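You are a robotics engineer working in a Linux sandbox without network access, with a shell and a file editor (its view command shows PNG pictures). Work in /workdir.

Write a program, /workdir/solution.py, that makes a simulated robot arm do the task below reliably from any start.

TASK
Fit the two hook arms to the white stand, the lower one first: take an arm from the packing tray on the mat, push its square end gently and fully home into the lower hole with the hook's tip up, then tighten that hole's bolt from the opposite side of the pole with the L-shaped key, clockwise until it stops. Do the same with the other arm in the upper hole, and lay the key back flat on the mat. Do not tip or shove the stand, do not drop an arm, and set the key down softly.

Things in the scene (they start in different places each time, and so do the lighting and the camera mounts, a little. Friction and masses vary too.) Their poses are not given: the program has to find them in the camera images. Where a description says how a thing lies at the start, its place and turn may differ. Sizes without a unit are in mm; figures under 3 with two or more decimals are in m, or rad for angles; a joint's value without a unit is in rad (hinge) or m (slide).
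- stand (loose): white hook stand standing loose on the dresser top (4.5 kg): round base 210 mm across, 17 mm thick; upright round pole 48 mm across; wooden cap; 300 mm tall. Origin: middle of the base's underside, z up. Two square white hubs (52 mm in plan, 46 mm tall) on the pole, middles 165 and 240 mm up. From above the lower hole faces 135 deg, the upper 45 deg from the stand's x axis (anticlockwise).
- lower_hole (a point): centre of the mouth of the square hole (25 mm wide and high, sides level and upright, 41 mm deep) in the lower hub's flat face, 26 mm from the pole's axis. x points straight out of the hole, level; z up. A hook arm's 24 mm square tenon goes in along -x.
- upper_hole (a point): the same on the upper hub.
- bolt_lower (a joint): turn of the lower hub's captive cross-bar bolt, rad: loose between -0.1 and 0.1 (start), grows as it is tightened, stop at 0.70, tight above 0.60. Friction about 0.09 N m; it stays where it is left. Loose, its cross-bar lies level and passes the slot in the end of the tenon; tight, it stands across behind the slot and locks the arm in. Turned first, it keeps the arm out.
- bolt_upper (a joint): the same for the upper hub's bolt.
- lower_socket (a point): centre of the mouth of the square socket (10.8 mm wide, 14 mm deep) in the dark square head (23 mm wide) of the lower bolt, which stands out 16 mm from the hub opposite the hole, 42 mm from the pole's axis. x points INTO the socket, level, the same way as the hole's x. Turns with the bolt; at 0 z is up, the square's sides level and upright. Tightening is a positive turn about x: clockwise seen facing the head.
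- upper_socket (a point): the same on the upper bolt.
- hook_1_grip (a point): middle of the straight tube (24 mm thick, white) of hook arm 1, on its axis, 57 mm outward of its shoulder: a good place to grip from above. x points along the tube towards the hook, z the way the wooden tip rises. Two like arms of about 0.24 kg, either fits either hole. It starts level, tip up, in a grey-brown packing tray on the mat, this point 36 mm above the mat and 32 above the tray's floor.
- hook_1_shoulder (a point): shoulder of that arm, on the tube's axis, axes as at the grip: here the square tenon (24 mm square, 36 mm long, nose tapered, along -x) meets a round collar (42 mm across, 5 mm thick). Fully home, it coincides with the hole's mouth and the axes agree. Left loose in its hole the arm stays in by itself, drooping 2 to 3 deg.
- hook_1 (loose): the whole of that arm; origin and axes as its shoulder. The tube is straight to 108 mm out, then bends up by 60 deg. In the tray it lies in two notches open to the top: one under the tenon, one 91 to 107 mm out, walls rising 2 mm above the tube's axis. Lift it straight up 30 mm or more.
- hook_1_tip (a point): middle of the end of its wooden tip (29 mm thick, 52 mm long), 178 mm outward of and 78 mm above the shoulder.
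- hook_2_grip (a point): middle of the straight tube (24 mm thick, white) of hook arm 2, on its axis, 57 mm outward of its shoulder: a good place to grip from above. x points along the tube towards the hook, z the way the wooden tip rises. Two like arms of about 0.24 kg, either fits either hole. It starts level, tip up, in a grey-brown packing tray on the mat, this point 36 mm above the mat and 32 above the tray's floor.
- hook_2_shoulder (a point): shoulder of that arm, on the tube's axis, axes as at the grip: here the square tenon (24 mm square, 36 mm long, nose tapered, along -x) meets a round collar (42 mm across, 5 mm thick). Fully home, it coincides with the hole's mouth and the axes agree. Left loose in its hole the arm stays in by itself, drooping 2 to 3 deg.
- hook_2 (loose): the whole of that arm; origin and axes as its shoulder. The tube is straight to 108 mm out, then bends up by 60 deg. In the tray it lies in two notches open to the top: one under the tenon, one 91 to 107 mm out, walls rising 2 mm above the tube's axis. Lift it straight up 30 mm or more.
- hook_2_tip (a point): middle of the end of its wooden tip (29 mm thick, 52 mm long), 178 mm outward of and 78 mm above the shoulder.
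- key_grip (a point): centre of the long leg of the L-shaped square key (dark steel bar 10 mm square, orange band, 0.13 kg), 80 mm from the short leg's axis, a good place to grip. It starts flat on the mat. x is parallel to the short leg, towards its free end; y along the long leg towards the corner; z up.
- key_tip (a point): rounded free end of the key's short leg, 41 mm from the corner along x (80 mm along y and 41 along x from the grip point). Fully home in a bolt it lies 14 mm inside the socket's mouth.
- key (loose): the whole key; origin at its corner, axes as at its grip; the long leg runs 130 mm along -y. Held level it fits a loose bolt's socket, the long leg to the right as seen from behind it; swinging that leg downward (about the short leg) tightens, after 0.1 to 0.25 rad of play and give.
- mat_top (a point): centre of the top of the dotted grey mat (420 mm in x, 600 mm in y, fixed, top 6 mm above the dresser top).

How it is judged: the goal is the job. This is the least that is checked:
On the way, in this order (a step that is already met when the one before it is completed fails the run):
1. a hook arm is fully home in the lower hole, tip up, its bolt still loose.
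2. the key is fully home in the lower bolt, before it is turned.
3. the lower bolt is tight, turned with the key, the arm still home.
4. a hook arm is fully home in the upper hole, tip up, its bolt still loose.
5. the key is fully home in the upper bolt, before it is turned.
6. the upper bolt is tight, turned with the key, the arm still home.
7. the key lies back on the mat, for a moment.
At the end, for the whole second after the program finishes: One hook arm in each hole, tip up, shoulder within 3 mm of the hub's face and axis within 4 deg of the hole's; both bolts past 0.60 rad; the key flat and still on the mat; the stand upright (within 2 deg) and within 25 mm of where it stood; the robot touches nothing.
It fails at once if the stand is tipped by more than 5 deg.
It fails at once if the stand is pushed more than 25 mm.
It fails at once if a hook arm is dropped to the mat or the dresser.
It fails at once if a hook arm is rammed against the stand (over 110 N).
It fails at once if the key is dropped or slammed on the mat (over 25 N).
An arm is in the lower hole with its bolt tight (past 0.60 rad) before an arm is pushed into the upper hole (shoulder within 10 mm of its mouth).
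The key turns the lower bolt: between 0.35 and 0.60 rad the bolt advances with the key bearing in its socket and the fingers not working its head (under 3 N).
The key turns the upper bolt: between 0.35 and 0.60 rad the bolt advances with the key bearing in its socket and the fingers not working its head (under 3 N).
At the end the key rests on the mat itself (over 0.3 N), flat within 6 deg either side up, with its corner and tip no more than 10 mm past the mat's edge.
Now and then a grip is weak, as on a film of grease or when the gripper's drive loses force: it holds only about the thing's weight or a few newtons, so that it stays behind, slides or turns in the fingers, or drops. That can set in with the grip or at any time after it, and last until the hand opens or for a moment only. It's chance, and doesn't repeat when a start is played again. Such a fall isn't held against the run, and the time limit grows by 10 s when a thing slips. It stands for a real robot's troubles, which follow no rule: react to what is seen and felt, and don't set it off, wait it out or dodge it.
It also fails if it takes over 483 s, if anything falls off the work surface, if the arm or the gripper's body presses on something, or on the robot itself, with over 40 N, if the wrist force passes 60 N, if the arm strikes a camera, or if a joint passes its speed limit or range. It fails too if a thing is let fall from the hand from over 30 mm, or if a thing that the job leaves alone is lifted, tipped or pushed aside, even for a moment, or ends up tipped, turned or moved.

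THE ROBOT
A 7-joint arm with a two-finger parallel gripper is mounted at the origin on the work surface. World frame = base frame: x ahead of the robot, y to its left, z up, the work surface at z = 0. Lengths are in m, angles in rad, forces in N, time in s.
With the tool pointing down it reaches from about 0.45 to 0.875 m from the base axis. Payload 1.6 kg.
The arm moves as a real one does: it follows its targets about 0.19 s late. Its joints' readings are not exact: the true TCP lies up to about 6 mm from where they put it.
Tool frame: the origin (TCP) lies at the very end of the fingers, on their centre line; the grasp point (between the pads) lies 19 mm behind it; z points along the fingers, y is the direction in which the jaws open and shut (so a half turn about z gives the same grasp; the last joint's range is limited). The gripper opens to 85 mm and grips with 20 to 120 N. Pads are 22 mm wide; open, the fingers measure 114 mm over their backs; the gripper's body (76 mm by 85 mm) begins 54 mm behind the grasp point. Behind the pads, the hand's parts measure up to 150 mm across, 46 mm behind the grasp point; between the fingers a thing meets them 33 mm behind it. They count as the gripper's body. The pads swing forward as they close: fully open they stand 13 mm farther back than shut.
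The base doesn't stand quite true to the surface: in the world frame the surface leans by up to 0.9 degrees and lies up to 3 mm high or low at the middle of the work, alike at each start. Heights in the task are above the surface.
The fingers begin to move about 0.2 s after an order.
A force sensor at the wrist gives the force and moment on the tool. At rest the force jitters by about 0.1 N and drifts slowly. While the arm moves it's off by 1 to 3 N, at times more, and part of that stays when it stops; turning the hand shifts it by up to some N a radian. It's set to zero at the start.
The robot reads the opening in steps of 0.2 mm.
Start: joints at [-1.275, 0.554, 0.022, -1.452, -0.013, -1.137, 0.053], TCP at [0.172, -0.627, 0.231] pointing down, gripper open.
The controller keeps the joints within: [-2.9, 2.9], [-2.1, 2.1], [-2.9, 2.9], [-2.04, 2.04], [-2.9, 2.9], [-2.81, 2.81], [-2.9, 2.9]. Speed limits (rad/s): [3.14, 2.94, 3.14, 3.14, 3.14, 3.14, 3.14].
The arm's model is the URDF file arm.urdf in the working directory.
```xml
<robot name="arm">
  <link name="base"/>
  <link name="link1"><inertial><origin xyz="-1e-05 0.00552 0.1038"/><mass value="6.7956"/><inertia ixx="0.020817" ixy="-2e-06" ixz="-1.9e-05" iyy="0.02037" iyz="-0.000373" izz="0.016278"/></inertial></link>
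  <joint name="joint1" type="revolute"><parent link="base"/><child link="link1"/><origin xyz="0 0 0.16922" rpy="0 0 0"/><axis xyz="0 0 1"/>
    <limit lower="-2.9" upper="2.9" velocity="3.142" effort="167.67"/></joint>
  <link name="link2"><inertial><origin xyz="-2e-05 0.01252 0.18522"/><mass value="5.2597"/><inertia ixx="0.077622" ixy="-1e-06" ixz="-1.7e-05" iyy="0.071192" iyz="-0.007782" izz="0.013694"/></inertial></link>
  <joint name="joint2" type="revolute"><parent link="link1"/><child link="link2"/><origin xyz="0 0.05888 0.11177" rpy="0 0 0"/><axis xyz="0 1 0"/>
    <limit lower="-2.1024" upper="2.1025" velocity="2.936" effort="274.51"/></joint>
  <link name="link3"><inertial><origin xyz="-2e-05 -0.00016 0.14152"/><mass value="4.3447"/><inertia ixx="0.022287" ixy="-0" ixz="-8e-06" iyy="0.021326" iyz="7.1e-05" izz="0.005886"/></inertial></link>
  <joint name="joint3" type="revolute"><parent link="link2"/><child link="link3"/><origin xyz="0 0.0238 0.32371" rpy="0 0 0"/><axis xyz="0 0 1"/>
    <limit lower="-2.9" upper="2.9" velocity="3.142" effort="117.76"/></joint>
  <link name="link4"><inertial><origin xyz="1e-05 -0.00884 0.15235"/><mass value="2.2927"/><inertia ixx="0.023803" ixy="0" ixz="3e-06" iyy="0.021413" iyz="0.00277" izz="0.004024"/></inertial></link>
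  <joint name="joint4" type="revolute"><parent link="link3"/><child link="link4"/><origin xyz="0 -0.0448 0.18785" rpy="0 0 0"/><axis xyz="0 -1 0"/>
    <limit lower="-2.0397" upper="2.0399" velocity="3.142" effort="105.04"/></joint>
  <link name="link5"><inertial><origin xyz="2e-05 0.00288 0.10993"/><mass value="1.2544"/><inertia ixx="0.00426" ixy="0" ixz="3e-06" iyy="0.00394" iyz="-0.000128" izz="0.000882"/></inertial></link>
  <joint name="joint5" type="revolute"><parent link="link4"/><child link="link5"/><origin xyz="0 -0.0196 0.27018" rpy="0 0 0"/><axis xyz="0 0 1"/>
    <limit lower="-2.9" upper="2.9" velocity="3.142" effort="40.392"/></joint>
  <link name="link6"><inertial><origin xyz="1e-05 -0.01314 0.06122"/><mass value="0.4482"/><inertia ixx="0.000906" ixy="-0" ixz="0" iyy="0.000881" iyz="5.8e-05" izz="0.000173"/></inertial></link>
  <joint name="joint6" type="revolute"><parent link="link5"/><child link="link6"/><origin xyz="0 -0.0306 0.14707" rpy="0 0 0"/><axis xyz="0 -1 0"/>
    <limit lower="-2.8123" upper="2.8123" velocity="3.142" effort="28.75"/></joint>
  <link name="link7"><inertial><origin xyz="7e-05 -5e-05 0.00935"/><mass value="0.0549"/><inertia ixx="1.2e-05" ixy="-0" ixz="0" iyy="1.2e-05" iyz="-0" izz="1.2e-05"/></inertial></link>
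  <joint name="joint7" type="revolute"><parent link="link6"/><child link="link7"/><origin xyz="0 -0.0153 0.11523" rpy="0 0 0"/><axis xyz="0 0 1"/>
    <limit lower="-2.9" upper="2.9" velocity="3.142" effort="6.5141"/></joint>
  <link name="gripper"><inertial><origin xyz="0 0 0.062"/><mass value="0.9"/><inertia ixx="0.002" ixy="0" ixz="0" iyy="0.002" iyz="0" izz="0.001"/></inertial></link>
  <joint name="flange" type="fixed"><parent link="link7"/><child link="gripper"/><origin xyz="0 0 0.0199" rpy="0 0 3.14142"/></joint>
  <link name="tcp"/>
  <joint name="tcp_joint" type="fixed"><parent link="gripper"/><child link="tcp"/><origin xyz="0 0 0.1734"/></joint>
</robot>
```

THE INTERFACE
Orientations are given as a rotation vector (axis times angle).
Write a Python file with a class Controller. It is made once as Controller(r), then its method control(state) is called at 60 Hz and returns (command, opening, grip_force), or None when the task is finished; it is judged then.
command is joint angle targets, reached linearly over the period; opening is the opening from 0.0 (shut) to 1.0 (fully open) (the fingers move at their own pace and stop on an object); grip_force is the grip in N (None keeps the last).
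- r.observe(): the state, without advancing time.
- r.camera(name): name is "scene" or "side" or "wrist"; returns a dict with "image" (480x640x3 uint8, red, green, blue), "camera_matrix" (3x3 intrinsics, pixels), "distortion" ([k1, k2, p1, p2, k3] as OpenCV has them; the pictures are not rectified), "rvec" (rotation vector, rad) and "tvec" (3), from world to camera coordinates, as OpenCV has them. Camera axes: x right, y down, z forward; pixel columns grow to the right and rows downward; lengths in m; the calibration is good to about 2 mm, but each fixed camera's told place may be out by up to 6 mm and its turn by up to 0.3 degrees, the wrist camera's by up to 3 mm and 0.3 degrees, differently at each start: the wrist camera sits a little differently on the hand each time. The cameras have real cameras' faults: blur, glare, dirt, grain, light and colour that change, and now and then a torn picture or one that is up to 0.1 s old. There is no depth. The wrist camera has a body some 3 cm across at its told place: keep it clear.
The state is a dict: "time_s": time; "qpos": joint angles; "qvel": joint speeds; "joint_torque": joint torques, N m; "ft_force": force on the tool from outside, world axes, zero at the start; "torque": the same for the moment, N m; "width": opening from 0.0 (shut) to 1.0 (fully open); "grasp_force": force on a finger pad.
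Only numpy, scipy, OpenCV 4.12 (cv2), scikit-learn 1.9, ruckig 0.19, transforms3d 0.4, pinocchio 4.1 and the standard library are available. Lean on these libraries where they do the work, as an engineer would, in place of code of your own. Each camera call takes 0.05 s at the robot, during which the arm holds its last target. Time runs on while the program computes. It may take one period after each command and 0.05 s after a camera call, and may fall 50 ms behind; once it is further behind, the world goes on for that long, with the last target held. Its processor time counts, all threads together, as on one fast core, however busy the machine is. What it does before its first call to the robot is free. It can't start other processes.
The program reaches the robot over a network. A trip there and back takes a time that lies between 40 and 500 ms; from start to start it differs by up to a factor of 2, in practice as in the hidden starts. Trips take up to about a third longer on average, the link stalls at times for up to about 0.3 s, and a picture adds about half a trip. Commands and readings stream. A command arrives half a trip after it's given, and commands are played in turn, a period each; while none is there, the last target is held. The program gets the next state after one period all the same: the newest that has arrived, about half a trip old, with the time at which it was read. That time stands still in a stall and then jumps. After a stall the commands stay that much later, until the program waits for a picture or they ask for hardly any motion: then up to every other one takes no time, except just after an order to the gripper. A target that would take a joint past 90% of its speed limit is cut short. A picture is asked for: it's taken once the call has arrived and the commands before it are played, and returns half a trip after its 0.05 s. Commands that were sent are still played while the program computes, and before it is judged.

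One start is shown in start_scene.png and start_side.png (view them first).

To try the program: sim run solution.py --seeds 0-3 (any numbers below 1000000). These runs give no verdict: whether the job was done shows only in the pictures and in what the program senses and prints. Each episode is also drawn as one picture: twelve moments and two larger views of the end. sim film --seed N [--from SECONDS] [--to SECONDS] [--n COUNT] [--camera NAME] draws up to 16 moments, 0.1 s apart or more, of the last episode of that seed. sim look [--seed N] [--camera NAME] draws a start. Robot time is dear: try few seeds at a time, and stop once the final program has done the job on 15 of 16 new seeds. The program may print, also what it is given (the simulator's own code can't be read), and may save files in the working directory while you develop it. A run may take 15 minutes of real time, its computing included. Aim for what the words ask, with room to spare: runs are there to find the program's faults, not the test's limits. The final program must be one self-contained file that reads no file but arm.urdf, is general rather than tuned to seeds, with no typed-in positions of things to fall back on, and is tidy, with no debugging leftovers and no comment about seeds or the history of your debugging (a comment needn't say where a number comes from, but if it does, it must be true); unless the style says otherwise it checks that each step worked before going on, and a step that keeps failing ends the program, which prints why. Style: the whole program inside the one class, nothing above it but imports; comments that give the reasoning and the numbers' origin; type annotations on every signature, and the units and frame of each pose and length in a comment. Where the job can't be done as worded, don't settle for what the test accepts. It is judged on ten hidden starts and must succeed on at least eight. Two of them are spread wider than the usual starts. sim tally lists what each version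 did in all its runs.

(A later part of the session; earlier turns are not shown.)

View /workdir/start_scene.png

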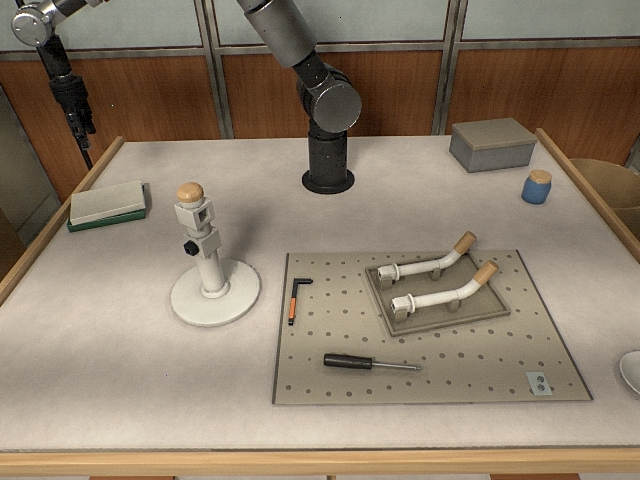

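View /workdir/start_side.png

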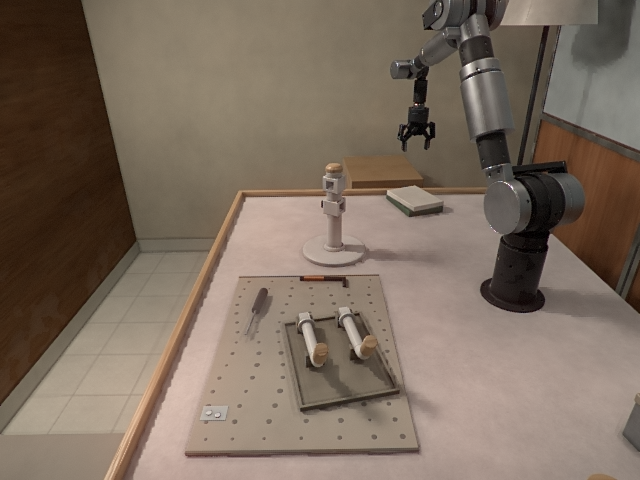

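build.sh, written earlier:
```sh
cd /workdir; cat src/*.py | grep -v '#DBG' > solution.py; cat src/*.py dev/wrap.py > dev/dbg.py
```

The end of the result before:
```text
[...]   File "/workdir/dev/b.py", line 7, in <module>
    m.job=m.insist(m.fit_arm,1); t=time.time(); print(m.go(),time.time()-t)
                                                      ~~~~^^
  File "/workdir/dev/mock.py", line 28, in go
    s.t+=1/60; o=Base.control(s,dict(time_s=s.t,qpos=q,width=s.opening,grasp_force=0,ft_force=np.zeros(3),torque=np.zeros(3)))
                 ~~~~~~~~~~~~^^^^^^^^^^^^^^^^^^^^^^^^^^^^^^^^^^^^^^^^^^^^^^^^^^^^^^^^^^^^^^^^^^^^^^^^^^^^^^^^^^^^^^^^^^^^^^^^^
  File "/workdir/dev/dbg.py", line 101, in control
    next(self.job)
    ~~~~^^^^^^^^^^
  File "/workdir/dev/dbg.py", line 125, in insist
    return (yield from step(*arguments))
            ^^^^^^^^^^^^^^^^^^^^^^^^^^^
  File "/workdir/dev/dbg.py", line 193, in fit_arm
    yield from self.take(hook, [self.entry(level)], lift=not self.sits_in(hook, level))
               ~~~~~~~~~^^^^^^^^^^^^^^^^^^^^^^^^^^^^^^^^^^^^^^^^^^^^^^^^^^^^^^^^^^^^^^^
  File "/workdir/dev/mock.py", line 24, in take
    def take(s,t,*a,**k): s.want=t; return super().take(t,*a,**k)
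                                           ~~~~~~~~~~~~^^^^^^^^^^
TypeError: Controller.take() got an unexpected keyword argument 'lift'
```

```bash
cd /workdir; PYTHONPATH=dev python3 - <<'E'
from ed import F
f=F('src/05_job.py')
f.rep(", lift=not self.sits_in(hook, level))",")")
f.cut('    def sits_in(','    def fit_arm','''    def sits_in(self, hook: Record, level: int, least: float = 0.0) -> bool:
        """Whether more than least (m) of the arm's 36 mm tenon is in this hole."""
        x, y, z = self.between(self.hole(level), hook.pose)[:3]
        return -0.01 < x < 0.036 - least and np.hypot(y, z) < 0.012

''')
f.rep('''        if not self.sits_in(hook, level):
            yield from self.glide(''','''        if not self.sits_in(hook, level, 0.018):  # too shallow to be let go
            yield from self.glide(''')
f.rep("np.array(spots)[:, :2].tolist() if spots else None","len(spots)")
E
sh build.sh; export OMP_NUM_THREADS=1; for k in 0 1 2 3; do python3 dev/mock.py $((k*50)) $((k*50+50)) > /tmp/m$k 2>&1 & done; wait; cat /tmp/m? | grep -c Both; grep -h "^[0-9]* \[.*\(again\|BARE\)" /tmp/m? | cut -c1-200; grep -h Error /tmp/m?;python3 dev/b.py
```

```text
199
31 [ 603.54 -351.2     5.6 ] [508.24  57.23  78.13] BARE Both arms are fitted and bolted, and the key is back on the mat.
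46 [ 603.95 -349.96  -12.01] [604.09  -3.51 104.91] 67 s, tighten: there is no clear way for the arm; trying again.
79 [ 606.33 -350.69   16.62] [540.   -56.57  97.28] BARE Both arms are fitted and bolted, and the key is back on the mat.
176 [ 604.5  -340.75   16.99] [509.07 -42.36 101.76] BARE Both arms are fitted and bolted, and the key is back on the mat.
185 [ 487.33 -290.23   -8.12] [528.75  21.74  74.14] 37 s, fit_arm: there is no clear way for the arm; trying again.
198 [ 585.76 -253.2   -20.16] [508.86 -35.93 116.11] BARE Both arms are fitted and bolted, and the key is back on the mat.
 bare 66
1.9688763618469238
Both arms are fitted and bolted, and the key is back on the mat.
(48.0833333333321, np.float64(1.4936387435359588)) 1.5855543613433838
 bare 21
2.002648115158081
0 s, fit_arm: hook arm 1 lies where no useful grip can reach it; trying again.
1 s, fit_arm: again; trying again.
2 s, fit_arm: again; trying again.
3 s, fit_arm: again; trying again.
Giving up: fit_arm keeps failing: again.
(3.7499999999999916, 0) 3.227297782897949
   final [ 0.51 -0.02 -0.02 -4.53 43.39 -3.2 ]
   final [-0.19  0.06  0.05  4.98 55.15 -3.23]
[(20, 97), (45, 229)]
```

```bash
cd /workdir; cat > dev/r.py <<'E'
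from mock import *
import traceback
class N(M):
    def route(s,g,room=.015):
        try: return super().route(g,room)
        except s.Setback:
            print([f.name for f in traceback.extract_stack()][5:],s.joints,g,show(s.tool_pose(s.joints)),show(s.tool_pose(g)),s.clearance([s.joints],s.gap()),s.clearance([g],s.gap()),s.margin(s.joints),sep='\n')
            for q in (s.joints,g): print(show(s.tool_pose(s.raised(q,.48))),s.raised(q,.48))
            raise KeyError
for i in (46,185):
    try: make(i,N).go()
    except KeyError: pass
E
python3 dev/r.py
```

```text
['tighten', 'inspect', 'go_look', 'travel', 'route', 'route', 'route']
[-0.44  1.31  0.6  -0.47 -1.09 -1.96 -0.83]
[-0.42  1.06  0.3  -0.39 -0.25 -2.16  0.03]
[ 700.41 -411.89  118.7   180.     41.25   32.99]
[ 676.44 -293.04  295.68 -180.     25.78  -19.09]
0.03396362987035484
0.049938567007241134
0.2153412445615901
[ 700.41 -411.89  180.   -180.     41.25   32.99] [-0.41  1.29  0.6  -0.33 -1.14 -2.05 -0.94]
[ 676.44 -293.03  330.   -180.     25.78  -19.09] [-0.45  1.07  0.6  -0.27 -0.52 -2.29  0.05]
['fit_arm', 'inspect', 'go_look', 'travel', 'route', 'route', 'route']
[ 0.26  0.97 -1.2  -1.75  0.99 -1.17  2.82]
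[-0.19  0.44  0.   -1.6  -0.43 -1.31 -1.02]
[ 436.92 -223.04  148.   -180.      0.    126.88]
[ 510.4  -245.72  295.69 -180.     25.78   56.88]
0.0049999999972676
0.022824492031130936
0.061740603264813565
[ 436.92 -223.04  480.   -180.      0.    126.88] [ 0.17  0.94 -1.8  -1.22  1.01 -1.95  2.83]
[ 510.4  -245.72  480.   -180.     25.78   56.88] [-0.18  0.36  0.   -1.26 -0.42 -1.69 -1.19]
```

```bash
cd /workdir; PYTHONPATH=dev python3 - <<'E'
from ed import F
f=F('src/05_job.py')
f.rep('''to home."""
        return [self.hole(level) @ self.pose(x) for x in (0.06, 0)]''','''to home, and one
        above home that leaves the hand room to withdraw."""
        return [self.hole(level) @ self.pose(x, 0, z) for x, z in ((0.06, 0), (0, 0), (0, 0.03))]''')
f=F('src/30_motion.py')
f.cut('    def raised(','    def route','''    def raised(self, joints: Array, height: float) -> Array:
        """Joints with the tool lifted to this height (world frame, m), or as near as they allow;
        the elbow may swing and the hand right itself for that."""
        tool = self.tool_pose(joints)
        righting = np.r_[0, 0, 0, np.cross([0, 0, 1], -tool[2, :3])]
        for rise, share, swing in product(np.arange(height - tool[2, 3], 0, -0.05), (0, 0.5, 1),
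                                          (0, 0.3, -0.3, 0.6, -0.6)):
            lifted = self.joints_for(self.pose(z=rise) @ self.nudged(tool, share * righting),
                                     joints + swing * np.eye(7)[2])
            if self.margin(lifted) > 0:
                return lifted
        return joints

''')
E
sh build.sh; export OMP_NUM_THREADS=1; for k in 0 1 2 3; do python3 dev/mock.py $((k*100)) $((k*100+100)) > /tmp/m$k 2>&1 & done; wait; cat /tmp/m? | grep -c Both; grep -h "^[0-9]* \[.*\(again\|BARE\)" /tmp/m? | cut -c1-200; grep -h Error /tmp/m?
cat > brief.sh <<'E'
grep -v " turn \| out \| back \|==\| shut \|  0.9 \|  1.0 \|printed\|drawn" $1 | awk '!($2=="grip" && $4<1.1*$3) && !($2=="hook") && !($2=="stand" && 0)' | cut -c1-150
E
sim run dev/dbg.py --seeds 10-17 > r3.txt; sh brief.sh r3.txt
```

```text
400
31 [ 603.54 -351.2     5.6 ] [508.24  57.23  78.13] BARE Both arms are fitted and bolted, and the key is back on the mat.
79 [ 606.33 -350.69   16.62] [540.   -56.57  97.28] BARE Both arms are fitted and bolted, and the key is back on the mat.
176 [ 604.5  -340.75   16.99] [509.07 -42.36 101.76] BARE Both arms are fitted and bolted, and the key is back on the mat.
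198 [ 585.76 -253.2   -20.16] [508.86 -35.93 116.11] BARE Both arms are fitted and bolted, and the key is back on the mat.
205 [ 604.39 -330.35   12.22] [495.07 -19.95 118.05] BARE Both arms are fitted and bolted, and the key is back on the mat.
229 [ 599.82 -240.86  -23.72] [535.73 -17.79 106.8 ] BARE Both arms are fitted and bolted, and the key is back on the mat.
275 [ 607.24 -256.22  -22.65] [523.21 -51.12  79.36] BARE Both arms are fitted and bolted, and the key is back on the mat.
317 [ 608.83 -333.05   19.31] [528.87  45.42 105.38] BARE Both arms are fitted and bolted, and the key is back on the mat.
336 [ 610.56 -317.18   18.36] [486.46 -31.63  72.7 ] BARE Both arms are fitted and bolted, and the key is back on the mat.
seed 10: ran (249.32 s, 15.82 s of it while the program computed)
  peaks (forces smoothed over 0.04 s; joint_speed as a share of its limit): {'wrist_N': 11.76, 'joint_speed': 0.46}
       1.1 the stand 0.217 [0.163] 12
       1.1 the key 0.191 [0.094] 12
      26.5 cal 0.055 [33 16 20 18  0 23 17 20 20] [ 0.11  5.38  1.53 -2.78 -3.91 -1.67 -1.11 -1.66  2.12  1.32  3.62 -2.6  -0.72  0.58 -0.49  2.35  3.
      26.5 the stand [ 514.07 -327.36    0.15    0.03   -0.01  -15.17] [ -0.61 -12.81  14.46] [0.88 0.79 0.74 0.78 0.81]
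      26.5 the key [429.49 -31.09  11.01  -0.01  -0.    98.15] [-6.99  2.63 20.09] [0.91 0.64 0.82 0.7 ]
      26.5 bolt 0 0.02 [-0.03 -0.1   0.42 11.09] 0.729
      26.5 bolt 1 0.0 [  0.05  -0.09  -0.09 -20.96] 0.724
      55.3 push [0.2 0.  0.  0.  0.  0. ] 0.194 [-1.71 -0.11  0.3   0.01 -0.02  0.02] 98
      56.3 push [1. 0. 0. 0. 0. 0.] 0.165 [-6.57  0.14  1.65  0.02  0.08 -0.02] 98
      61.8 stand [-0.39 -0.23  0.06 -0.09 -0.2   1.52] 0.788
      61.8 seated [ 1.04 -0.26 -0.2  -7.42 46.21  9.26] 0.77
      72.3 WEAK 0
      72.5 weak over 0
      77.5 near 0.186 0.795
      83.9 measure [ -0.61  -0.62   1.52  -0.45 151.28   4.13] [430.17 -31.61  11.23  -0.05   0.07  98.38] True [0.9  0.64 0.86 0.87]
     109.1 push [1.7 0.  0.  0.  0.  0. ] -1.45 [-3.16 -0.41 -0.36 -0.02  0.03 -0.01] 103
     110.2 push [2.4 0.  0.  0.  0.  0. ] -1.916 [-5.36 -1.46 -0.56 -0.03  0.02 -0.01] 103
     131.1 stand [ 0.18  0.07  0.02  0.04  0.02 -0.93] 0.743
     131.1 bolt 0 0.66 [ -0.16   0.66  -0.52 694.25] 0.664
     141.4 down 0.0 [-0.95 -0.39  7.43]
     146.7 measure [ -0.27  -0.28   0.13   5.66 -12.14  -0.73] [429.8  -31.32  11.14   0.32  -0.7   98.11] True [0.9  0.89]
     174.3 push [ 0.2   0.    0.    0.   -1.94  0.  ] 0.15 [-2.02  0.13  0.32 -0.01 -0.08  0.02] 98
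     175.3 push [ 1.    0.    0.    0.   -2.24  0.  ] 0.097 [-6.31  0.25  0.02 -0.05 -0.05 -0.04] 98
     179.9 stand [ 0.31 -0.13 -0.    0.03  0.08 -2.86] 0.701
     179.9 seated [-0.55 -0.22  0.01 14.17 52.5   7.34] 0.748
     206.7 push [1.7 0.  0.  0.  0.3 0. ] -1.403 [-2.61 -0.19  0.32 -0.11  0.02 -0.02] 103
     207.7 push [2.4 0.  0.  0.  0.3 0. ] -1.96 [-5.2  -1.29  0.27 -0.08 -0.01 -0.02] 103
     229.0 stand [ 0.27 -0.21  0.02  0.07  0.16  2.39] 0.658
     229.0 bolt 1 0.68 [  0.56   0.28  -0.54 696.2 ] 0.622
     241.3 down 0.0 [-0.73 -0.25  5.77]
     246.6 measure [ -0.33  -0.31   0.12  -0.51 -11.38   4.75] [429.85 -31.37  11.13  -0.04  -0.65  98.42] True [0.9  0.89]
    saved data/run_2216247.pkl deque([28, 29, 36, 35, 30], maxlen=5)
seed 11: ran (246.9 s, 15.01 s of it while the program computed)
  peaks (forces smoothed over 0.04 s; joint_speed as a share of its limit): {'wrist_N': 10.22, 'joint_speed': 0.46}
      28.1 cal 0.054 [40 21 23 17  0 35 15 10 28] [-0.32  4.75  1.37 -3.79 -3.99 -1.17 -1.13  1.56  1.47 -1.74 -1.06  2.26  1.44  4.29  5.25 -0.29  2.
      28.1 the stand [ 451.5  -315.88    0.13    0.01   -0.02  -20.39] [-4.96  0.75 28.05] [0.84 0.75 0.72 0.71 0.77]
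      28.1 the key [478.02 -50.92  11.02  -0.02  -0.01  91.05] [  3.62   2.59 -16.5 ] [0.84 0.63 0.85 0.62]
      28.1 bolt 0 -0.04 [  0.15  -0.23  -0.44 -16.12] 0.646
      28.1 bolt 1 0.04 [ 0.07 -0.1  -0.16 34.63] 0.738
      60.0 push [ 1.    0.    0.    0.   -0.57  0.  ] 0.034 [-6.35  0.11  1.28  0.02  0.01 -0.07] 98
      66.0 stand [-0.22 -0.04  0.06 -0.   -0.16  1.77] 0.76
      66.0 seated [ 1.04 -0.18 -0.26 -7.86 51.79 12.66] 0.645
      94.9 push [ 1.7   0.    0.    0.   -0.07  0.  ] -1.418 [-3.66 -0.69 -0.26 -0.05 -0.   -0.01] 103
     117.2 stand [ -0.16   0.22  -0.01  -0.34  -0.06 -16.07] 0.741
     120.3 stand [-0.36  0.18  0.05 -0.17 -0.11 -3.94] 0.729
     120.3 bolt 0 0.66 [  0.31  -0.7    0.44 683.84] 0.779
     131.2 down 0.0 [-0.82  0.21  5.69]
     137.1 measure [ -0.27  -0.28   0.06   6.09 -24.49  -2.63] [478.31 -51.19  11.08   0.33  -1.41  90.9 ] True [0.71 0.74]
     167.7 push [0.2  0.   0.   0.   0.14 0.  ] 0.397 [-3.13  0.17 -0.28 -0.04  0.02 -0.06] 98
     168.9 push [ 1.    0.    0.    0.    0.14 -0.08] 0.352 [-7.94  1.39 -1.11 -0.04 -0.03 -0.12] 98
     173.7 stand [ 0.39  0.05 -0.01 -0.06  0.13 -2.56] 0.656
     173.7 seated [ 1.57 -0.22 -0.18  2.95 41.94  1.02] 0.687
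     202.7 push [1.7 0.  0.  0.  0.  0. ] -1.387 [-2.94 -0.72 -0.11  0.01  0.02  0.  ] 103
     203.8 push [ 2.4 -0.   0.   0.   0.   0. ] -1.901 [-5.24 -1.5  -0.3   0.05 -0.01 -0.01] 103
     226.4 stand [ 0.37 -0.38  0.01  0.07  0.22 -0.37] 0.674
     226.4 bolt 1 0.68 [  0.2    0.4   -0.54 706.23] 0.652
     238.2 down 0.0 [-0.67  0.36  4.6 ]
     244.1 measure [ -0.36  -0.13   0.06   4.76 -11.18  -1.06] [478.16 -51.29  11.07   0.26  -0.65  90.99] True [0.78 0.74]
    saved data/run_2215984.pkl deque([35, 35, 35, 36, 34], maxlen=5)
seed 12: stopped at 334.96 s: the program stopped with an error, or used up its computing time (334.96 s, 18.16 s of it while the program computed)
  peaks (forces smoothed over 0.04 s; joint_speed as a share of its limit): {'wrist_N': 11.84, 'joint_speed': 0.46}
    Traceback (most recent call last):
      File "/workdir/dev/dbg.py", line 1456, in control
        pickle.dump(dict(log=s.log,pics=s.pics,extra=s.extra,je=s.joint_error,ce=s.camera_error),open(f,'wb'))
        ~~~~~~~~~~~^^^^^^^^^^^^^^^^^^^^^^^^^^^^^^^^^^^^^^^^^^^^^^^^^^^^^^^^^^^^^^^^^^^^^^^^^^^^^^^^^^^^^^^^^^^
    OSError: [Errno 27] File too large
      27.1 cal 0.122 [35 16 26 29  0 24 20 13 30] [ 1.55  6.66 -0.25 -1.72 -3.89 -1.87 -1.67 -0.73  0.31 -3.63  5.04  0.03 -2.18  1.15  1.15  2.96  0.
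      27.1 the stand [ 568.92 -296.89    0.07    0.      0.01   -6.5 ] [-8.42 -5.64  8.76] [0.81 0.79 0.63 0.71 0.66]
      27.1 the key [428.76  55.02  11.    -0.01  -0.    72.2 ] [ -0.94   6.29 -66.25] [0.7  0.67 0.85 0.63]
      27.1 bolt 0 -0.1 [  0.32   0.11  -0.12 -72.18] 0.721
      27.1 bolt 1 0.08 [-0.5  -0.09 -0.58 83.84] 0.683
      57.5 push [1. 0. 0. 0. 0. 0.] -0.514 [-2.52  0.07  0.13  0.   -0.04 -0.  ] 98
      58.6 push [1.7 0.  0.  0.  0.  0. ] -0.553 [-7.87  0.44  1.27  0.02  0.01 -0.06] 98
      64.2 stand [ 0.48  0.61  0.03 -0.2   0.11 -2.72] 0.723
      64.2 seated [ 0.73 -0.25 -0.23 -8.58 46.98  5.66] 0.76
      80.1 grip 0.157 0.193 [ -0.38  -0.85  -9.08 -40.37  48.28   4.19] 99
      88.1 push [-12.   0.   0.   0.   0.   0.] 12.533 [-3.11 -0.4  -0.04 -0.04 -0.06 -0.02] 100
      89.3 push [-9.5  0.   0.   0.   0.   0. ] 10.658 [-7.74 -1.4  -0.45 -0.01 -0.08 -0.01] 100
      91.2 hunt [-9.5  -0.57 -0.18  0.    0.    0.  ] [-7.5  -0.34 -0.26  0.01 -0.04  0.01]
      93.5 hunt [-9.5  -0.57  0.42 30.    0.    0.  ] [-7.86 -0.13 -0.47  0.02 -0.06  0.  ]
      95.9 hunt [ -9.5   -0.57  -0.78 -30.     0.     0.  ] [-8.17 -1.44  0.14  0.02 -0.08 -0.01]
      98.3 hunt [-9.5   0.03 -0.18 30.    0.    0.  ] [-7.98 -1.23  0.14 -0.   -0.05 -0.  ]
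     100.9 hunt [ -9.5   -1.17  -0.18 -30.     0.     0.  ] [-8.01 -0.91 -0.42  0.02 -0.06 -0.  ]
     103.3 hunt [-9.5  -0.15  0.24 30.    0.    0.  ] [-8.07 -1.26  0.14  0.   -0.07 -0.01]
     105.8 hunt [ -9.5   -1.    -0.61 -30.     0.     0.  ] [-8.02 -1.06  0.35 -0.03 -0.04  0.  ]
     108.2 hunt [-9.5  -1.    0.24 30.    0.    0.  ] [-7.98 -0.85  0.08  0.01 -0.05  0.  ]
     110.6 hunt [ -9.5   -0.15  -0.61 -30.     0.     0.  ] [-8.12 -1.55 -0.16  0.05 -0.05  0.  ]
     121.2 stand [ 0.19  0.16  0.   -0.03 -0.03 -3.96] 0.749
     121.2 bolt 0 -0.04 [  0.14   0.24   0.31 -87.42] 0.476
    121 s, tighten: the key would not seat in the bolt; trying again.
     140.3 down -1.5 [0.   0.48 2.63]
     145.7 measure [ -0.25  -0.09   0.05   1.42 -36.12  -3.99] [428.77  54.76  11.05   0.08  -2.07  71.97] True [0.87 0.86]
     171.8 push [ 1.7   0.    0.    0.   -0.32  0.  ] -1.372 [-3.02 -0.3  -0.62 -0.05 -0.05 -0.03] 102
     172.8 push [ 2.4   0.    0.    0.   -0.32  0.  ] -2.015 [-5.31 -0.41 -0.56 -0.08 -0.03 -0.02] 103
     195.7 stand [ 0.2   0.16  0.   -0.   -0.02 -2.86] 0.777
     195.7 bolt 0 0.68 [  0.56   0.06  -0.57 698.21] 0.698
     206.1 down 0.0 [-0.83 -0.38  4.97]
     211.6 measure [-0.51 -0.36  0.11  2.74 -7.22 -2.88] [428.95  54.43  11.11   0.15  -0.42  72.04] True [0.89 0.86]
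     240.7 push [1.   0.   0.   0.   0.25 0.  ] -0.35 [-4.97  0.01 -0.58 -0.08 -0.03  0.01] 98
     245.4 stand [-0.1  -0.08  0.01 -0.02 -0.03  1.54] 0.732
     245.4 seated [ 0.75 -0.19 -0.03 -5.41 41.69 -1.43] 0.646
     256.5 WEAK 0
     256.8 weak over 0
     261.9 near 0.155 0.691
     269.1 measure [   0.85   -0.42    1.16  -25.76 -298.32    1.79] [428.71  53.48  11.14   0.21  -1.05  71.87] True [0.76 0.64 0.76 0.83]
     294.0 push [ 1.    0.    0.    0.   -0.67  0.  ] -0.649 [-1.62 -0.16  0.01 -0.04 -0.01 -0.  ] 103
     295.1 push [ 1.7   0.    0.    0.   -0.67  0.  ] -1.273 [-4.   -0.85 -0.12 -0.02 -0.02 -0.01] 103
     316.7 stand [-0.08 -0.26  0.03  0.09  0.11 -3.28] 0.706
     316.7 bolt 1 0.68 [ -0.35  -0.4    0.01 720.27] 0.728
     328.7 down 0.0 [-0.68 -0.58  6.08]
     334.3 measure [-0.29 -0.4   0.13  1.67 -9.24 -1.95] [429.06  54.63  11.13   0.09  -0.53  72.09] True [0.87 0.87]
    saved data/run_2217230.pkl deque([31, 32, 31, 32, 31], maxlen=5)
seed 13: ran (243.28 s, 15.03 s of it while the program computed)
  peaks (forces smoothed over 0.04 s; joint_speed as a share of its limit): {'wrist_N': 10.08, 'joint_speed': 0.46}
      29.7 cal 0.067 [43 26 35 17  0 32 16  9 37] [-0.35  6.37  0.73 -1.84 -3.68 -1.64 -1.5  -1.41  4.15 -3.87  2.91 -0.11 -1.23  0.43  2.45 -0.17  0.
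      29.7 the stand [ 530.72 -309.94    0.21    0.     -0.01   -0.11] [ -0.33  -2.14 -36.88] [0.77 0.79 0.64 0.63 0.72]
      29.7 the key [482.16 -86.91  11.02  -0.01  -0.01  89.68] [  1.11   1.03 -92.86] [0.83 0.69 0.85 0.68]
      29.7 bolt 0 0.08 [ 0.01  0.27 -0.07 59.03] 0.606
      29.7 bolt 1 0.08 [ -0.23  -0.36  -0.03 104.83] 0.708
      61.8 push [1. 0. 0. 0. 0. 0.] -0.305 [-4.51 -0.27  1.67  0.04  0.06  0.02] 98
      70.3 stand [ 0.21  0.21  0.06 -0.05  0.1  -2.83] 0.681
      70.3 seated [-0.32 -0.26 -0.13  0.58 40.73 -3.45] 0.728
      97.6 push [ 1.    0.    0.    0.   -0.53  0.  ] -0.722 [-2.25  0.1  -0.2  -0.01 -0.05 -0.01] 102
      98.7 push [ 1.7   0.    0.    0.   -0.53  0.  ] -1.366 [-4.91 -1.27  0.06 -0.01 -0.02 -0.01] 102
     120.1 stand [-0.82  0.02 -0.02 -0.13 -0.12 -1.86] 0.666
     123.1 stand [-0.42 -0.13  0.07 -0.03 -0.19 -2.6 ] 0.66
     123.1 bolt 0 0.68 [ -0.05  -0.09   0.38 708.88] 0.666
     133.3 down 0.0 [-0.81  0.61  5.33]
     139.1 measure [-0.13 -0.33  0.04  4.34 -4.99 -0.94] [482.5  -87.05  11.06   0.23  -0.3   89.62] True [0.87 0.86]
     169.4 push [1. 0. 0. 0. 0. 0.] -0.309 [-4.68 -0.44 -0.38  0.04 -0.   -0.05] 98
     174.2 stand [-0.12  0.1   0.03 -0.12  0.06  2.06] 0.704
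     174.2 seated [ 0.86 -0.17 -0.04 -3.67 39.89 -4.19] 0.697
     201.0 push [ 1.    0.    0.    0.   -0.16  0.  ] -0.664 [-3.07 -0.92  0.03  0.02 -0.   -0.  ] 102
     202.0 push [ 1.7  -0.03  0.    0.   -0.16  0.  ] -1.204 [-5.55 -2.16  0.07  0.02 -0.03 -0.01] 102
     223.8 stand [ 0.06 -0.41  0.04 -0.07  0.11 -0.06] 0.637
     223.8 bolt 1 0.7 [ -0.26   0.33  -0.49 709.18] 0.695
     234.9 down 0.0 [-0.53  0.85  4.31]
     240.6 measure [-0.04 -0.19  0.04  3.84 -1.96 -0.01] [482.36 -86.95  11.06   0.21  -0.13  89.68] True [0.87 0.88]
    saved data/run_2215937.pkl deque([33, 32, 32, 33, 33], maxlen=5)
seed 14: ran (241.8 s, 15.95 s of it while the program computed)
  peaks (forces smoothed over 0.04 s; joint_speed as a share of its limit): {'wrist_N': 9.97, 'joint_speed': 0.46}
      26.1 cal 0.061 [39 21 25 18  0 32 24 24 20] [ 0.41  5.48  1.64 -1.99 -4.39 -1.91 -1.74  0.35  2.13 -2.97  1.12 -3.18  4.3  -0.22 -1.4  -2.54 -1.
      26.1 the stand [ 513.61 -325.76    0.21   -0.01   -0.02   -4.02] [ -4.33  -4.27 -35.18] [0.78 0.78 0.66 0.57 0.75]
      26.1 the key [494.2   22.54  11.02  -0.02  -0.01  80.01] [ -1.98   2.82 -17.2 ] [0.84 0.65 0.87 0.62]
      26.1 bolt 0 0.04 [-0.02  0.35 -0.01 42.68] 0.636
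      26.1 bolt 1 -0.06 [ -0.28  -0.33   0.01 -65.22] 0.695
      57.1 push [ 1.    0.    0.    0.   -0.37  0.  ] -0.359 [-4.17 -0.13  0.61  0.05  0.01 -0.04] 98
      65.5 stand [ 0.51  0.47  0.04 -0.15  0.22 -3.44] 0.672
      65.5 seated [ -0.22  -0.24  -0.13 -23.11  37.65  -6.68] 0.633
      80.3 grip 0.169 0.199 [  -0.57   -1.48  -10.12 -114.01   -9.75    3.44] 102
      93.9 push [1. 0. 0. 0. 0. 0.] -0.615 [-3.55 -0.86 -0.15 -0.03 -0.03 -0.02] 102
     114.3 stand [-0.94  0.16 -0.    0.13 -0.12 -4.77] 0.6
     117.0 stand [-0.25 -0.03  0.12  0.11 -0.16 -4.27] 0.62
     117.0 bolt 0 0.68 [ -0.05   0.09   0.06 694.18] 0.675
     133.8 down -1.0 [-0.83  0.54  7.91]
     139.2 measure [ 0.36 -0.1   0.14  5.2  -2.84 -4.71] [494.36  22.88  11.16   0.28  -0.17  79.74] True [0.9  0.85]
     167.2 push [1.   0.   0.   0.   0.01 0.  ] -0.45 [-3.46 -0.08 -0.03  0.    0.05 -0.05] 98
     168.2 push [1.7  0.   0.   0.   0.01 0.  ] -0.483 [-6.8   0.54 -0.43 -0.02  0.01 -0.11] 98
     173.0 stand [-0.45 -0.09  0.03 -0.02 -0.07  7.66] 0.603
     173.0 seated [ 0.92 -0.24 -0.16 -9.87 43.12 -5.1 ] 0.671
     197.9 push [ 0.   -0.05  0.    0.   -1.47  0.  ] -0.059 [-1.22 -1.74  0.13  0.03 -0.07 -0.02] 103
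     199.0 push [ 1.   -0.18  0.    0.   -1.63  0.  ] -0.651 [-3.18 -2.01  0.32 -0.01 -0.05 -0.02] 103
     200.0 push [ 1.7  -0.33  0.    0.   -1.63  0.  ] -1.189 [-5.43 -2.25  0.26 -0.04 -0.06 -0.02] 103
     222.9 stand [ 0.15 -0.45  0.04  0.03  0.13 -3.42] 0.661
     222.9 bolt 1 0.66 [ -0.06  -0.01  -0.05 692.57] 0.681
     233.4 down 0.0 [-0.56  0.24  4.25]
     239.1 measure [ -0.05  -0.31   0.25   4.99 -23.94  -1.88] [494.49  22.45  11.27   0.27  -1.38  79.9 ] True [0.8  0.83]
    saved data/run_2218921.pkl deque([27, 34, 35, 30, 29], maxlen=5)
seed 15: ran (239.03 s, 14.73 s of it while the program computed)
  peaks (forces smoothed over 0.04 s; joint_speed as a share of its limit): {'wrist_N': 11.33, 'joint_speed': 0.46}
      28.3 cal 0.059 [25 14 16 15  0 23 13 16 18] [-0.32  5.42  0.04 -2.2  -3.78 -2.04 -1.32  1.74  1.15 -2.9   1.96 -3.62  1.91 -1.76 -4.    0.79 -0.
      28.3 the stand [ 524.41 -300.98    0.11    0.     -0.01  -20.1 ] [ -1.27  -9.31 -36.73] [0.83 0.74 0.62 0.61 0.72]
      28.3 bolt 0 0.08 [-0.12  0.05  0.36 65.41] 0.648
      28.3 bolt 1 0.08 [-0.15 -0.4  -0.04 72.17] 0.704
      59.1 push [1. 0. 0. 0. 0. 0.] -0.562 [-1.87 -0.02 -0.   -0.03  0.04 -0.  ] 98
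      60.2 push [1.7 0.  0.  0.  0.  0. ] -0.594 [-7.13 -0.29  1.1  -0.02  0.07  0.01] 98
      65.9 stand [ 0.5   0.53  0.02 -0.15  0.23 -3.27] 0.674
      65.9 seated [-0.25 -0.17 -0.1  -4.7  36.92 -2.83] 0.725
      92.9 push [1. 0. 0. 0. 0. 0.] -0.771 [-1.96 -0.36 -0.56  0.09  0.01  0.01] 103
      94.0 push [1.7 0.  0.  0.  0.  0. ] -1.361 [-4.6  -1.45 -0.55  0.11  0.01  0.  ] 103
     115.8 stand [-0.72  0.27 -0.    0.04 -0.09  0.39] 0.556
     115.8 bolt 0 0.68 [  0.28  -0.14  -0.06 704.38] 0.743
     127.0 down 0.0 [-0.3   0.65  6.11]
     133.4 measure [ -0.69  -0.35   0.18   3.73 -17.38  -2.32] [429.7  -72.52  11.19   0.19  -1.    94.92] True [0.87 0.89]
     163.1 push [1.  0.  0.  0.  0.6 0. ] -0.275 [-4.41  0.28 -0.6  -0.04 -0.01 -0.03] 98
     167.8 stand [-0.32  0.21  0.06  0.02 -0.08  2.71] 0.684
     167.8 seated [  1.01  -0.01   0.02 -15.04  45.92  -6.72] 0.704
     194.6 push [ 1.    0.    0.    0.   -0.47  0.  ] -0.733 [-1.53 -0.75  0.22  0.01  0.01  0.  ] 103
     195.7 push [ 1.7  -0.01  0.    0.   -0.47  0.  ] -1.336 [-4.39 -2.17  0.29 -0.02 -0.03 -0.02] 103
     217.9 stand [ 0.08 -0.12  0.04 -0.09 -0.12  4.14] 0.6
     217.9 bolt 1 0.68 [  0.4   -0.19  -0.53 706.9 ] 0.699
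     229.8 down 0.0 [-0.68 -0.25  5.84]
     236.2 measure [ -0.66  -0.14   0.13   2.61 -13.46  -2.59] [429.49 -72.51  11.15   0.13  -0.78  94.9 ] True [0.82 0.89]
    saved data/run_2218849.pkl deque([33, 33, 34, 33, 34], maxlen=5)
seed 16: ran (228.17 s, 14.87 s of it while the program computed)
  peaks (forces smoothed over 0.04 s; joint_speed as a share of its limit): {'wrist_N': 9.84, 'joint_speed': 0.46}
      26.2 cal 0.133 [35 16 26 18  0 37 19 22 28] [-0.86  5.61  1.49 -2.35 -3.99 -1.41 -1.21 -0.41 -3.79 -4.18  0.86 -5.02  1.31  0.77  4.7  -4.2   0.
      26.2 the stand [ 518.94 -337.34    0.26   -0.     -0.01   -4.13] [-10.92  -3.56  -2.18] [0.79 0.81 0.65 0.59 0.71]
      26.2 the key [501.96  -2.05  11.02  -0.01  -0.01  72.9 ] [ -1.76   5.85 -54.1 ] [0.64 0.66 0.88 0.64]
      26.2 bolt 0 -0.06 [  0.02   0.27  -0.03 -76.73] 0.537
      26.2 bolt 1 0.0 [ -0.25  -0.35  -0.02 -13.98] 0.736
      53.9 push [-4.   -0.04  0.    0.    0.    0.  ] 4.065 [-0.39 -1.71 -0.14  0.   -0.    0.02] 98
      57.2 push [ 1.   -0.23  0.    0.    0.    0.  ] -0.091 [-5.83 -0.18  1.21  0.01  0.05  0.09] 98
      65.5 stand [ 0.3   0.46  0.04 -0.22  0.09 -0.71] 0.63
      65.5 seated [ -0.06  -0.28  -0.19 -11.85  42.48   1.39] 0.7
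      91.0 push [ 1.    0.    0.    0.   -0.47  0.  ] -0.667 [-2.01  0.28 -0.34 -0.01 -0.05 -0.02] 102
      92.0 push [ 1.7   0.    0.    0.   -0.47  0.  ] -1.361 [-4.92 -0.78 -0.57  0.01 -0.09 -0.04] 102
     114.0 stand [-0.44  0.16  0.01 -0.15 -0.04 -0.82] 0.694
     114.0 bolt 0 0.68 [  0.22   0.37  -0.56 703.43] 0.735
     123.9 down 0.0 [-0.89  0.86  5.4 ]
     129.3 measure [ 0.   -0.17  0.35  5.   -9.41 -1.68] [502.12  -2.1   11.38   0.28  -0.55  72.8 ] True [0.87 0.89]
     157.6 push [1. 0. 0. 0. 0. 0.] -0.324 [-3.55  0.12  0.34 -0.04  0.04  0.04] 98
     162.2 stand [-0.42  0.23  0.06  0.02 -0.06 -1.45] 0.664
     162.2 seated [ 0.85 -0.19 -0.13 -9.41 40.44  3.16] 0.679
     187.5 push [1. 0. 0. 0. 0. 0.] -0.619 [-2.38 -0.79  0.05  0.01  0.01 -0.  ] 102
     188.5 push [ 1.7  -0.01  0.    0.    0.    0.  ] -1.206 [-4.58 -1.59 -0.05  0.02  0.03  0.01] 103
     209.6 stand [ 0.23 -0.17  0.07 -0.03  0.1  -3.55] 0.676
     209.6 bolt 1 0.68 [ -0.34   0.37  -0.5  664.85] 0.724
     220.0 down 0.0 [-0.95  0.39  4.77]
     225.4 measure [  0.04  -0.25   0.3    3.09 -10.85  -0.2 ] [502.2   -2.09  11.32   0.17  -0.63  72.89] True [0.87 0.89]
    saved data/run_2219053.pkl deque([29, 29, 29, 29, 29], maxlen=5)
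seed 17: ran (299.57 s, 17.24 s of it while the program computed)
  peaks (forces smoothed over 0.04 s; joint_speed as a share of its limit): {'wrist_N': 9.95, 'joint_speed': 0.46}
      30.7 cal 0.077 [47 26 30 24  0 41 23 18 41] [ 0.67  5.57  1.7  -2.23 -4.13 -1.78 -1.2   0.42 -0.59  1.28  1.7   0.47  0.89 -1.19  2.96  0.22 -1.
      30.7 the stand [ 524.93 -284.36    0.21    0.03   -0.     -3.3 ] [-6.24  2.01 12.26] [0.72 0.82 0.7  0.78 0.82]
      30.7 the key [498.46  11.09  11.01   0.     0.02  71.11] [  2.28   3.74 -15.53] [0.82 0.68 0.89 0.77]
      30.7 bolt 0 0.08 [-0.32 -0.26 -0.03 92.74] 0.712
      30.7 bolt 1 0.08 [ 0.03  0.05 -0.09 71.31] 0.726
      65.0 push [ 0.2   0.    0.    0.   -0.33  0.  ] 0.334 [-2.89 -0.19  0.29  0.06  0.   -0.02] 98
      66.2 push [ 1.    0.    0.    0.   -0.33  0.  ] 0.293 [-8.66 -0.34  1.77  0.07  0.08 -0.03] 98
      75.1 stand [-0.38 -0.06  0.05 -0.12 -0.15 -1.06] 0.788
      75.1 seated [ 1.26 -0.14 -0.25  2.32 44.2   4.67] 0.687
     107.2 push [1.7  0.   0.   0.   0.04 0.  ] -1.377 [-3.88 -1.18 -0.26  0.02  0.04  0.01] 103
     130.4 stand [ 0.07  0.2   0.01 -0.05  0.11 -2.25] 0.775
     130.4 bolt 0 0.66 [  0.09   0.05  -0.44 733.26] 0.61
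     142.3 down 0.0 [-0.74  0.57  4.72]
     148.6 measure [  0.07  -0.19   0.14  -6.64 -25.82   5.8 ] [498.66  11.1   11.14  -0.38  -1.46  71.45] True [0.72 0.86]
     180.6 push [ 0.2  0.   0.   0.  -1.4  0. ] 0.333 [-3.39  0.12 -0.19 -0.04 -0.05 -0.06] 98
     181.8 push [ 1.    0.    0.    0.   -1.4  -0.05] 0.271 [-9.07 -0.44 -0.82 -0.01 -0.11 -0.1 ] 98
     186.9 stand [ 0.13  0.   -0.    0.02  0.09 -3.79] 0.732
     186.9 seated [ 1.4  -0.19 -0.07  3.29 46.08 -0.96] 0.735
     199.5 WEAK 0
     199.9 weak over 0
     205.4 near 0.165 0.699
     213.6 measure [-0.55  0.36  0.42  3.29 28.52  5.22] [497.94  10.58  11.43   0.17   1.63  71.77] True [0.78 0.65 0.86 0.75]
     229.1 grip 0.121 0.18 [  -0.2    -1.24   -9.41 -106.71   -3.78   -0.17] 102
     245.6 push [1. 0. 0. 0. 0. 0.] -0.759 [-2.25 -0.52  0.02 -0.03  0.   -0.01] 102
     246.8 push [1.7 0.  0.  0.  0.  0. ] -1.297 [-4.41 -1.55 -0.02 -0.06 -0.   -0.02] 102
     270.5 stand [ 0.19 -0.15  0.03  0.13  0.16  1.05] 0.676
     270.5 bolt 1 0.66 [  0.24   0.43  -0.04 694.15] 0.684
     290.0 down -0.5 [-0.02 -0.36  2.53]
     296.4 measure [  0.21   0.05   0.03  -7.25 -28.52   8.4 ] [498.48  11.3   11.03  -0.42  -1.62  71.6 ] True [0.73 0.86]
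    saved data/run_2220689.pkl deque([39, 41, 40, 41, 40], maxlen=5)
8 run
```

```bash
cd /workdir; cat > dev/gf2.py <<'E'
from util import *
s=Controller(None)
for f,a in [('2216247',70.5),('2216247',89),('2218921',72),('2220689',197),('2220689',220)]:
  d=pickle.load(open(f'data/run_{f}.pkl','rb'));L=[l for l in d['log'] if l[0]['time_s']>a-1]; i=[k for k,l in enumerate(L) if l[0]['grasp_force']>10][0]
  z0=s.tool_pose(L[i][0]['qpos'])[2,3]
  print(f,*['%.2f z%.1f g%d w%.1f F%.1f|'%(l[0]['time_s'],(s.tool_pose(l[0]['qpos'])[2,3]-z0)*1e3,l[0]['grasp_force'],l[0]['width']*85,l[0]['ft_force'][2]) for l in L[i:i+110:5]],'\n')
E
python3 dev/gf2.py; sim tally; du -sh data; grep -c Both r3.txt;  sim film --seed 10 --from 70.8 --to 72.4 --n 9 --camera wrist
```

```text
2216247 70.25 z0.0 g39 w8.6 F10.1| 70.34 z0.0 g38 w8.6 F5.9| 70.42 z0.0 g38 w8.6 F5.6| 70.51 z0.0 g38 w8.6 F5.7| 70.59 z0.0 g38 w8.6 F5.5| 70.67 z0.0 g38 w8.6 F5.5| 70.75 z0.0 g38 w8.6 F5.6| 70.84 z0.0 g38 w8.6 F5.7| 70.92 z0.0 g38 w8.6 F5.7| 71.00 z0.0 g37 w8.6 F-0.8| 71.08 z0.8 g14 w9.5 F-0.8| 71.16 z1.7 g14 w9.5 F-0.8| 71.26 z2.6 g13 w9.5 F-0.9| 71.34 z3.3 g13 w9.5 F-0.9| 71.42 z4.9 g13 w9.5 F-1.0| 71.51 z8.2 g12 w9.5 F-1.1| 71.58 z12.9 g11 w9.5 F-1.1| 71.67 z20.6 g0 w4.1 F-0.0| 71.76 z28.5 g0 w0.0 F0.3| 71.84 z36.6 g0 w0.0 F0.4| 71.92 z44.3 g0 w0.0 F0.4| 72.01 z50.9 g0 w0.0 F-0.0| 

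2216247 90.85 z0.0 g19 w9.2 F13.2| 90.93 z0.1 g39 w8.6 F11.5| 91.02 z0.1 g39 w8.6 F12.1| 91.10 z0.1 g39 w8.6 F11.9| 91.18 z0.1 g39 w8.6 F12.1| 91.27 z0.1 g39 w8.6 F12.0| 91.34 z0.1 g39 w8.6 F12.1| 91.42 z0.1 g39 w8.6 F11.9| 91.49 z0.1 g39 w8.6 F11.9| 91.60 z0.1 g38 w8.6 F5.6| 91.68 z0.3 g37 w8.6 F-1.3| 91.77 z1.1 g102 w6.2 F-1.1| 91.85 z2.1 g102 w6.2 F-0.7| 91.93 z2.8 g102 w6.2 F-1.4| 92.01 z3.7 g102 w6.2 F-0.9| 92.10 z6.2 g102 w6.2 F-1.1| 92.18 z10.5 g102 w6.2 F-1.7| 92.26 z15.7 g102 w6.2 F-1.7| 92.35 z23.6 g102 w6.2 F-1.0| 92.43 z31.6 g102 w6.2 F-1.7| 92.52 z39.8 g102 w6.2 F-1.4| 92.60 z47.2 g102 w6.2 F-1.3| 

2218921 73.95 z0.0 g39 w8.6 F7.6| 74.04 z-0.0 g39 w8.6 F10.0| 74.12 z-0.0 g39 w8.6 F10.0| 74.21 z-0.1 g38 w8.6 F1.6| 74.28 z-0.1 g22 w9.2 F-0.9| 74.37 z-0.1 g21 w9.2 F-0.9| 74.46 z-0.1 g21 w9.2 F-0.9| 74.54 z-0.1 g21 w9.2 F-1.1| 74.62 z-0.1 g21 w9.2 F-0.9| 74.70 z-0.1 g21 w9.2 F-0.9| 74.78 z-0.0 g21 w9.2 F-1.3| 74.87 z0.9 g21 w9.2 F-1.3| 74.96 z2.0 g20 w9.2 F-1.4| 75.03 z2.6 g20 w9.2 F-1.6| 75.12 z3.5 g20 w9.2 F-1.1| 75.19 z5.1 g20 w9.2 F-1.2| 75.29 z9.7 g47 w8.0 F-1.9| 75.37 z15.2 g101 w6.0 F-2.5| 75.46 z23.5 g101 w6.0 F-2.0| 75.54 z31.8 g101 w6.0 F-2.5| 75.61 z38.3 g101 w6.0 F-1.2| 75.70 z46.5 g101 w6.0 F-1.2| 

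2220689 197.52 z0.0 g39 w8.6 F11.3| 197.60 z0.0 g39 w8.6 F9.9| 197.68 z0.0 g39 w8.6 F9.7| 197.76 z-0.1 g15 w9.5 F-1.4| 197.86 z-0.1 g10 w9.7 F-0.6| 197.93 z-0.1 g9 w9.7 F-0.9| 198.03 z-0.1 g9 w9.7 F-0.8| 198.11 z-0.1 g9 w9.7 F-0.9| 198.19 z-0.1 g9 w9.7 F-0.7| 198.28 z-0.1 g9 w9.7 F-0.9| 198.36 z-0.1 g9 w9.7 F-0.9| 198.43 z-0.0 g9 w9.7 F-1.2| 198.53 z0.9 g9 w9.7 F-1.1| 198.59 z1.7 g9 w9.7 F-1.1| 198.66 z2.3 g8 w9.7 F-1.0| 198.76 z3.0 g8 w9.7 F-1.0| 198.85 z4.8 g7 w9.7 F-1.3| 198.93 z8.2 g9 w9.2 F-1.2| 199.03 z14.6 g0 w0.2 F-1.0| 199.11 z22.0 g0 w0.0 F-1.7| 199.19 z30.2 g0 w0.0 F-1.3| 199.28 z38.4 g0 w0.0 F-0.4| 

2220689 222.08 z0.0 g39 w8.6 F7.4| 222.17 z-0.0 g39 w8.6 F8.9| 222.25 z-0.0 g39 w8.6 F8.2| 222.33 z-0.1 g35 w8.8 F0.2| 222.39 z-0.1 g20 w9.2 F-0.8| 222.50 z-0.1 g18 w9.2 F-0.8| 222.58 z-0.1 g17 w9.2 F-0.7| 222.66 z-0.1 g17 w9.2 F-0.9| 222.75 z-0.1 g17 w9.2 F-1.1| 222.82 z-0.1 g17 w9.2 F-0.9| 222.92 z-0.1 g17 w9.2 F-1.0| 222.98 z-0.1 g17 w9.2 F-0.9| 223.03 z-0.1 g17 w9.2 F-1.1| 223.16 z1.1 g17 w9.2 F-1.1| 223.25 z2.1 g17 w9.2 F-1.1| 223.30 z2.5 g17 w9.2 F-1.2| 223.42 z3.6 g17 w9.2 F-1.3| 223.50 z5.5 g17 w9.2 F-2.3| 223.58 z9.3 g44 w8.2 F-2.6| 223.65 z13.9 g101 w6.0 F-1.5| 223.75 z22.8 g101 w6.0 F-1.2| 223.82 z30.2 g101 w6.0 F-1.1| 

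version 1, dev/p0.py: 1 runs, on seeds 1; peak wrist force 0 N, highest fall 0 mm, largest shift of a thing to be left alone 0 mm
version 2, dev/p1.py: 1 runs, on seeds 1; peak wrist force 2 N, highest fall 0 mm, largest shift of a thing to be left alone 0 mm
version 3, dev/dbg.py: 1 runs, on seeds 2; peak wrist force 0 N, highest fall 0 mm, largest shift of a thing to be left alone 0 mm
version 4, dev/dbg.py: 1 runs, on seeds 2; peak wrist force 16 N, highest fall 0 mm, largest shift of a thing to be left alone 0 mm
version 5, dev/p2r.py: 1 runs, on seeds 2; peak wrist force 2 N, highest fall 0 mm, largest shift of a thing to be left alone 0 mm
version 6, dev/p3r.py: 1 runs, on seeds 2; peak wrist force 2 N, highest fall 0 mm, largest shift of a thing to be left alone 0 mm
version 7, dev/dbg.py: 1 runs, on seeds 1; peak wrist force 6 N, highest fall 0 mm, largest shift of a thing to be left alone 0 mm
version 8, dev/dbg.py: 1 runs, on seeds 1; peak wrist force 11 N, highest fall 0 mm, largest shift of a thing to be left alone 6 mm
version 9, dev/dbg.py: 4 runs, on seeds 3-6; peak wrist force 17 N, highest fall 0 mm, largest shift of a thing to be left alone 0 mm
version 10, dev/dbgdrop.py: 3 runs, on seeds 7-9; peak wrist force 12 N, highest fall 268 mm, largest shift of a thing to be left alone 0 mm
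version 11, dev/dbg.py: 8 runs, on seeds 10-17; peak wrist force 12 N, highest fall 0 mm, largest shift of a thing to be left alone 0 mm
The program as it stands hasn't run.
920M	data
8
picture: /workdir/pics/part_2_10.png
```

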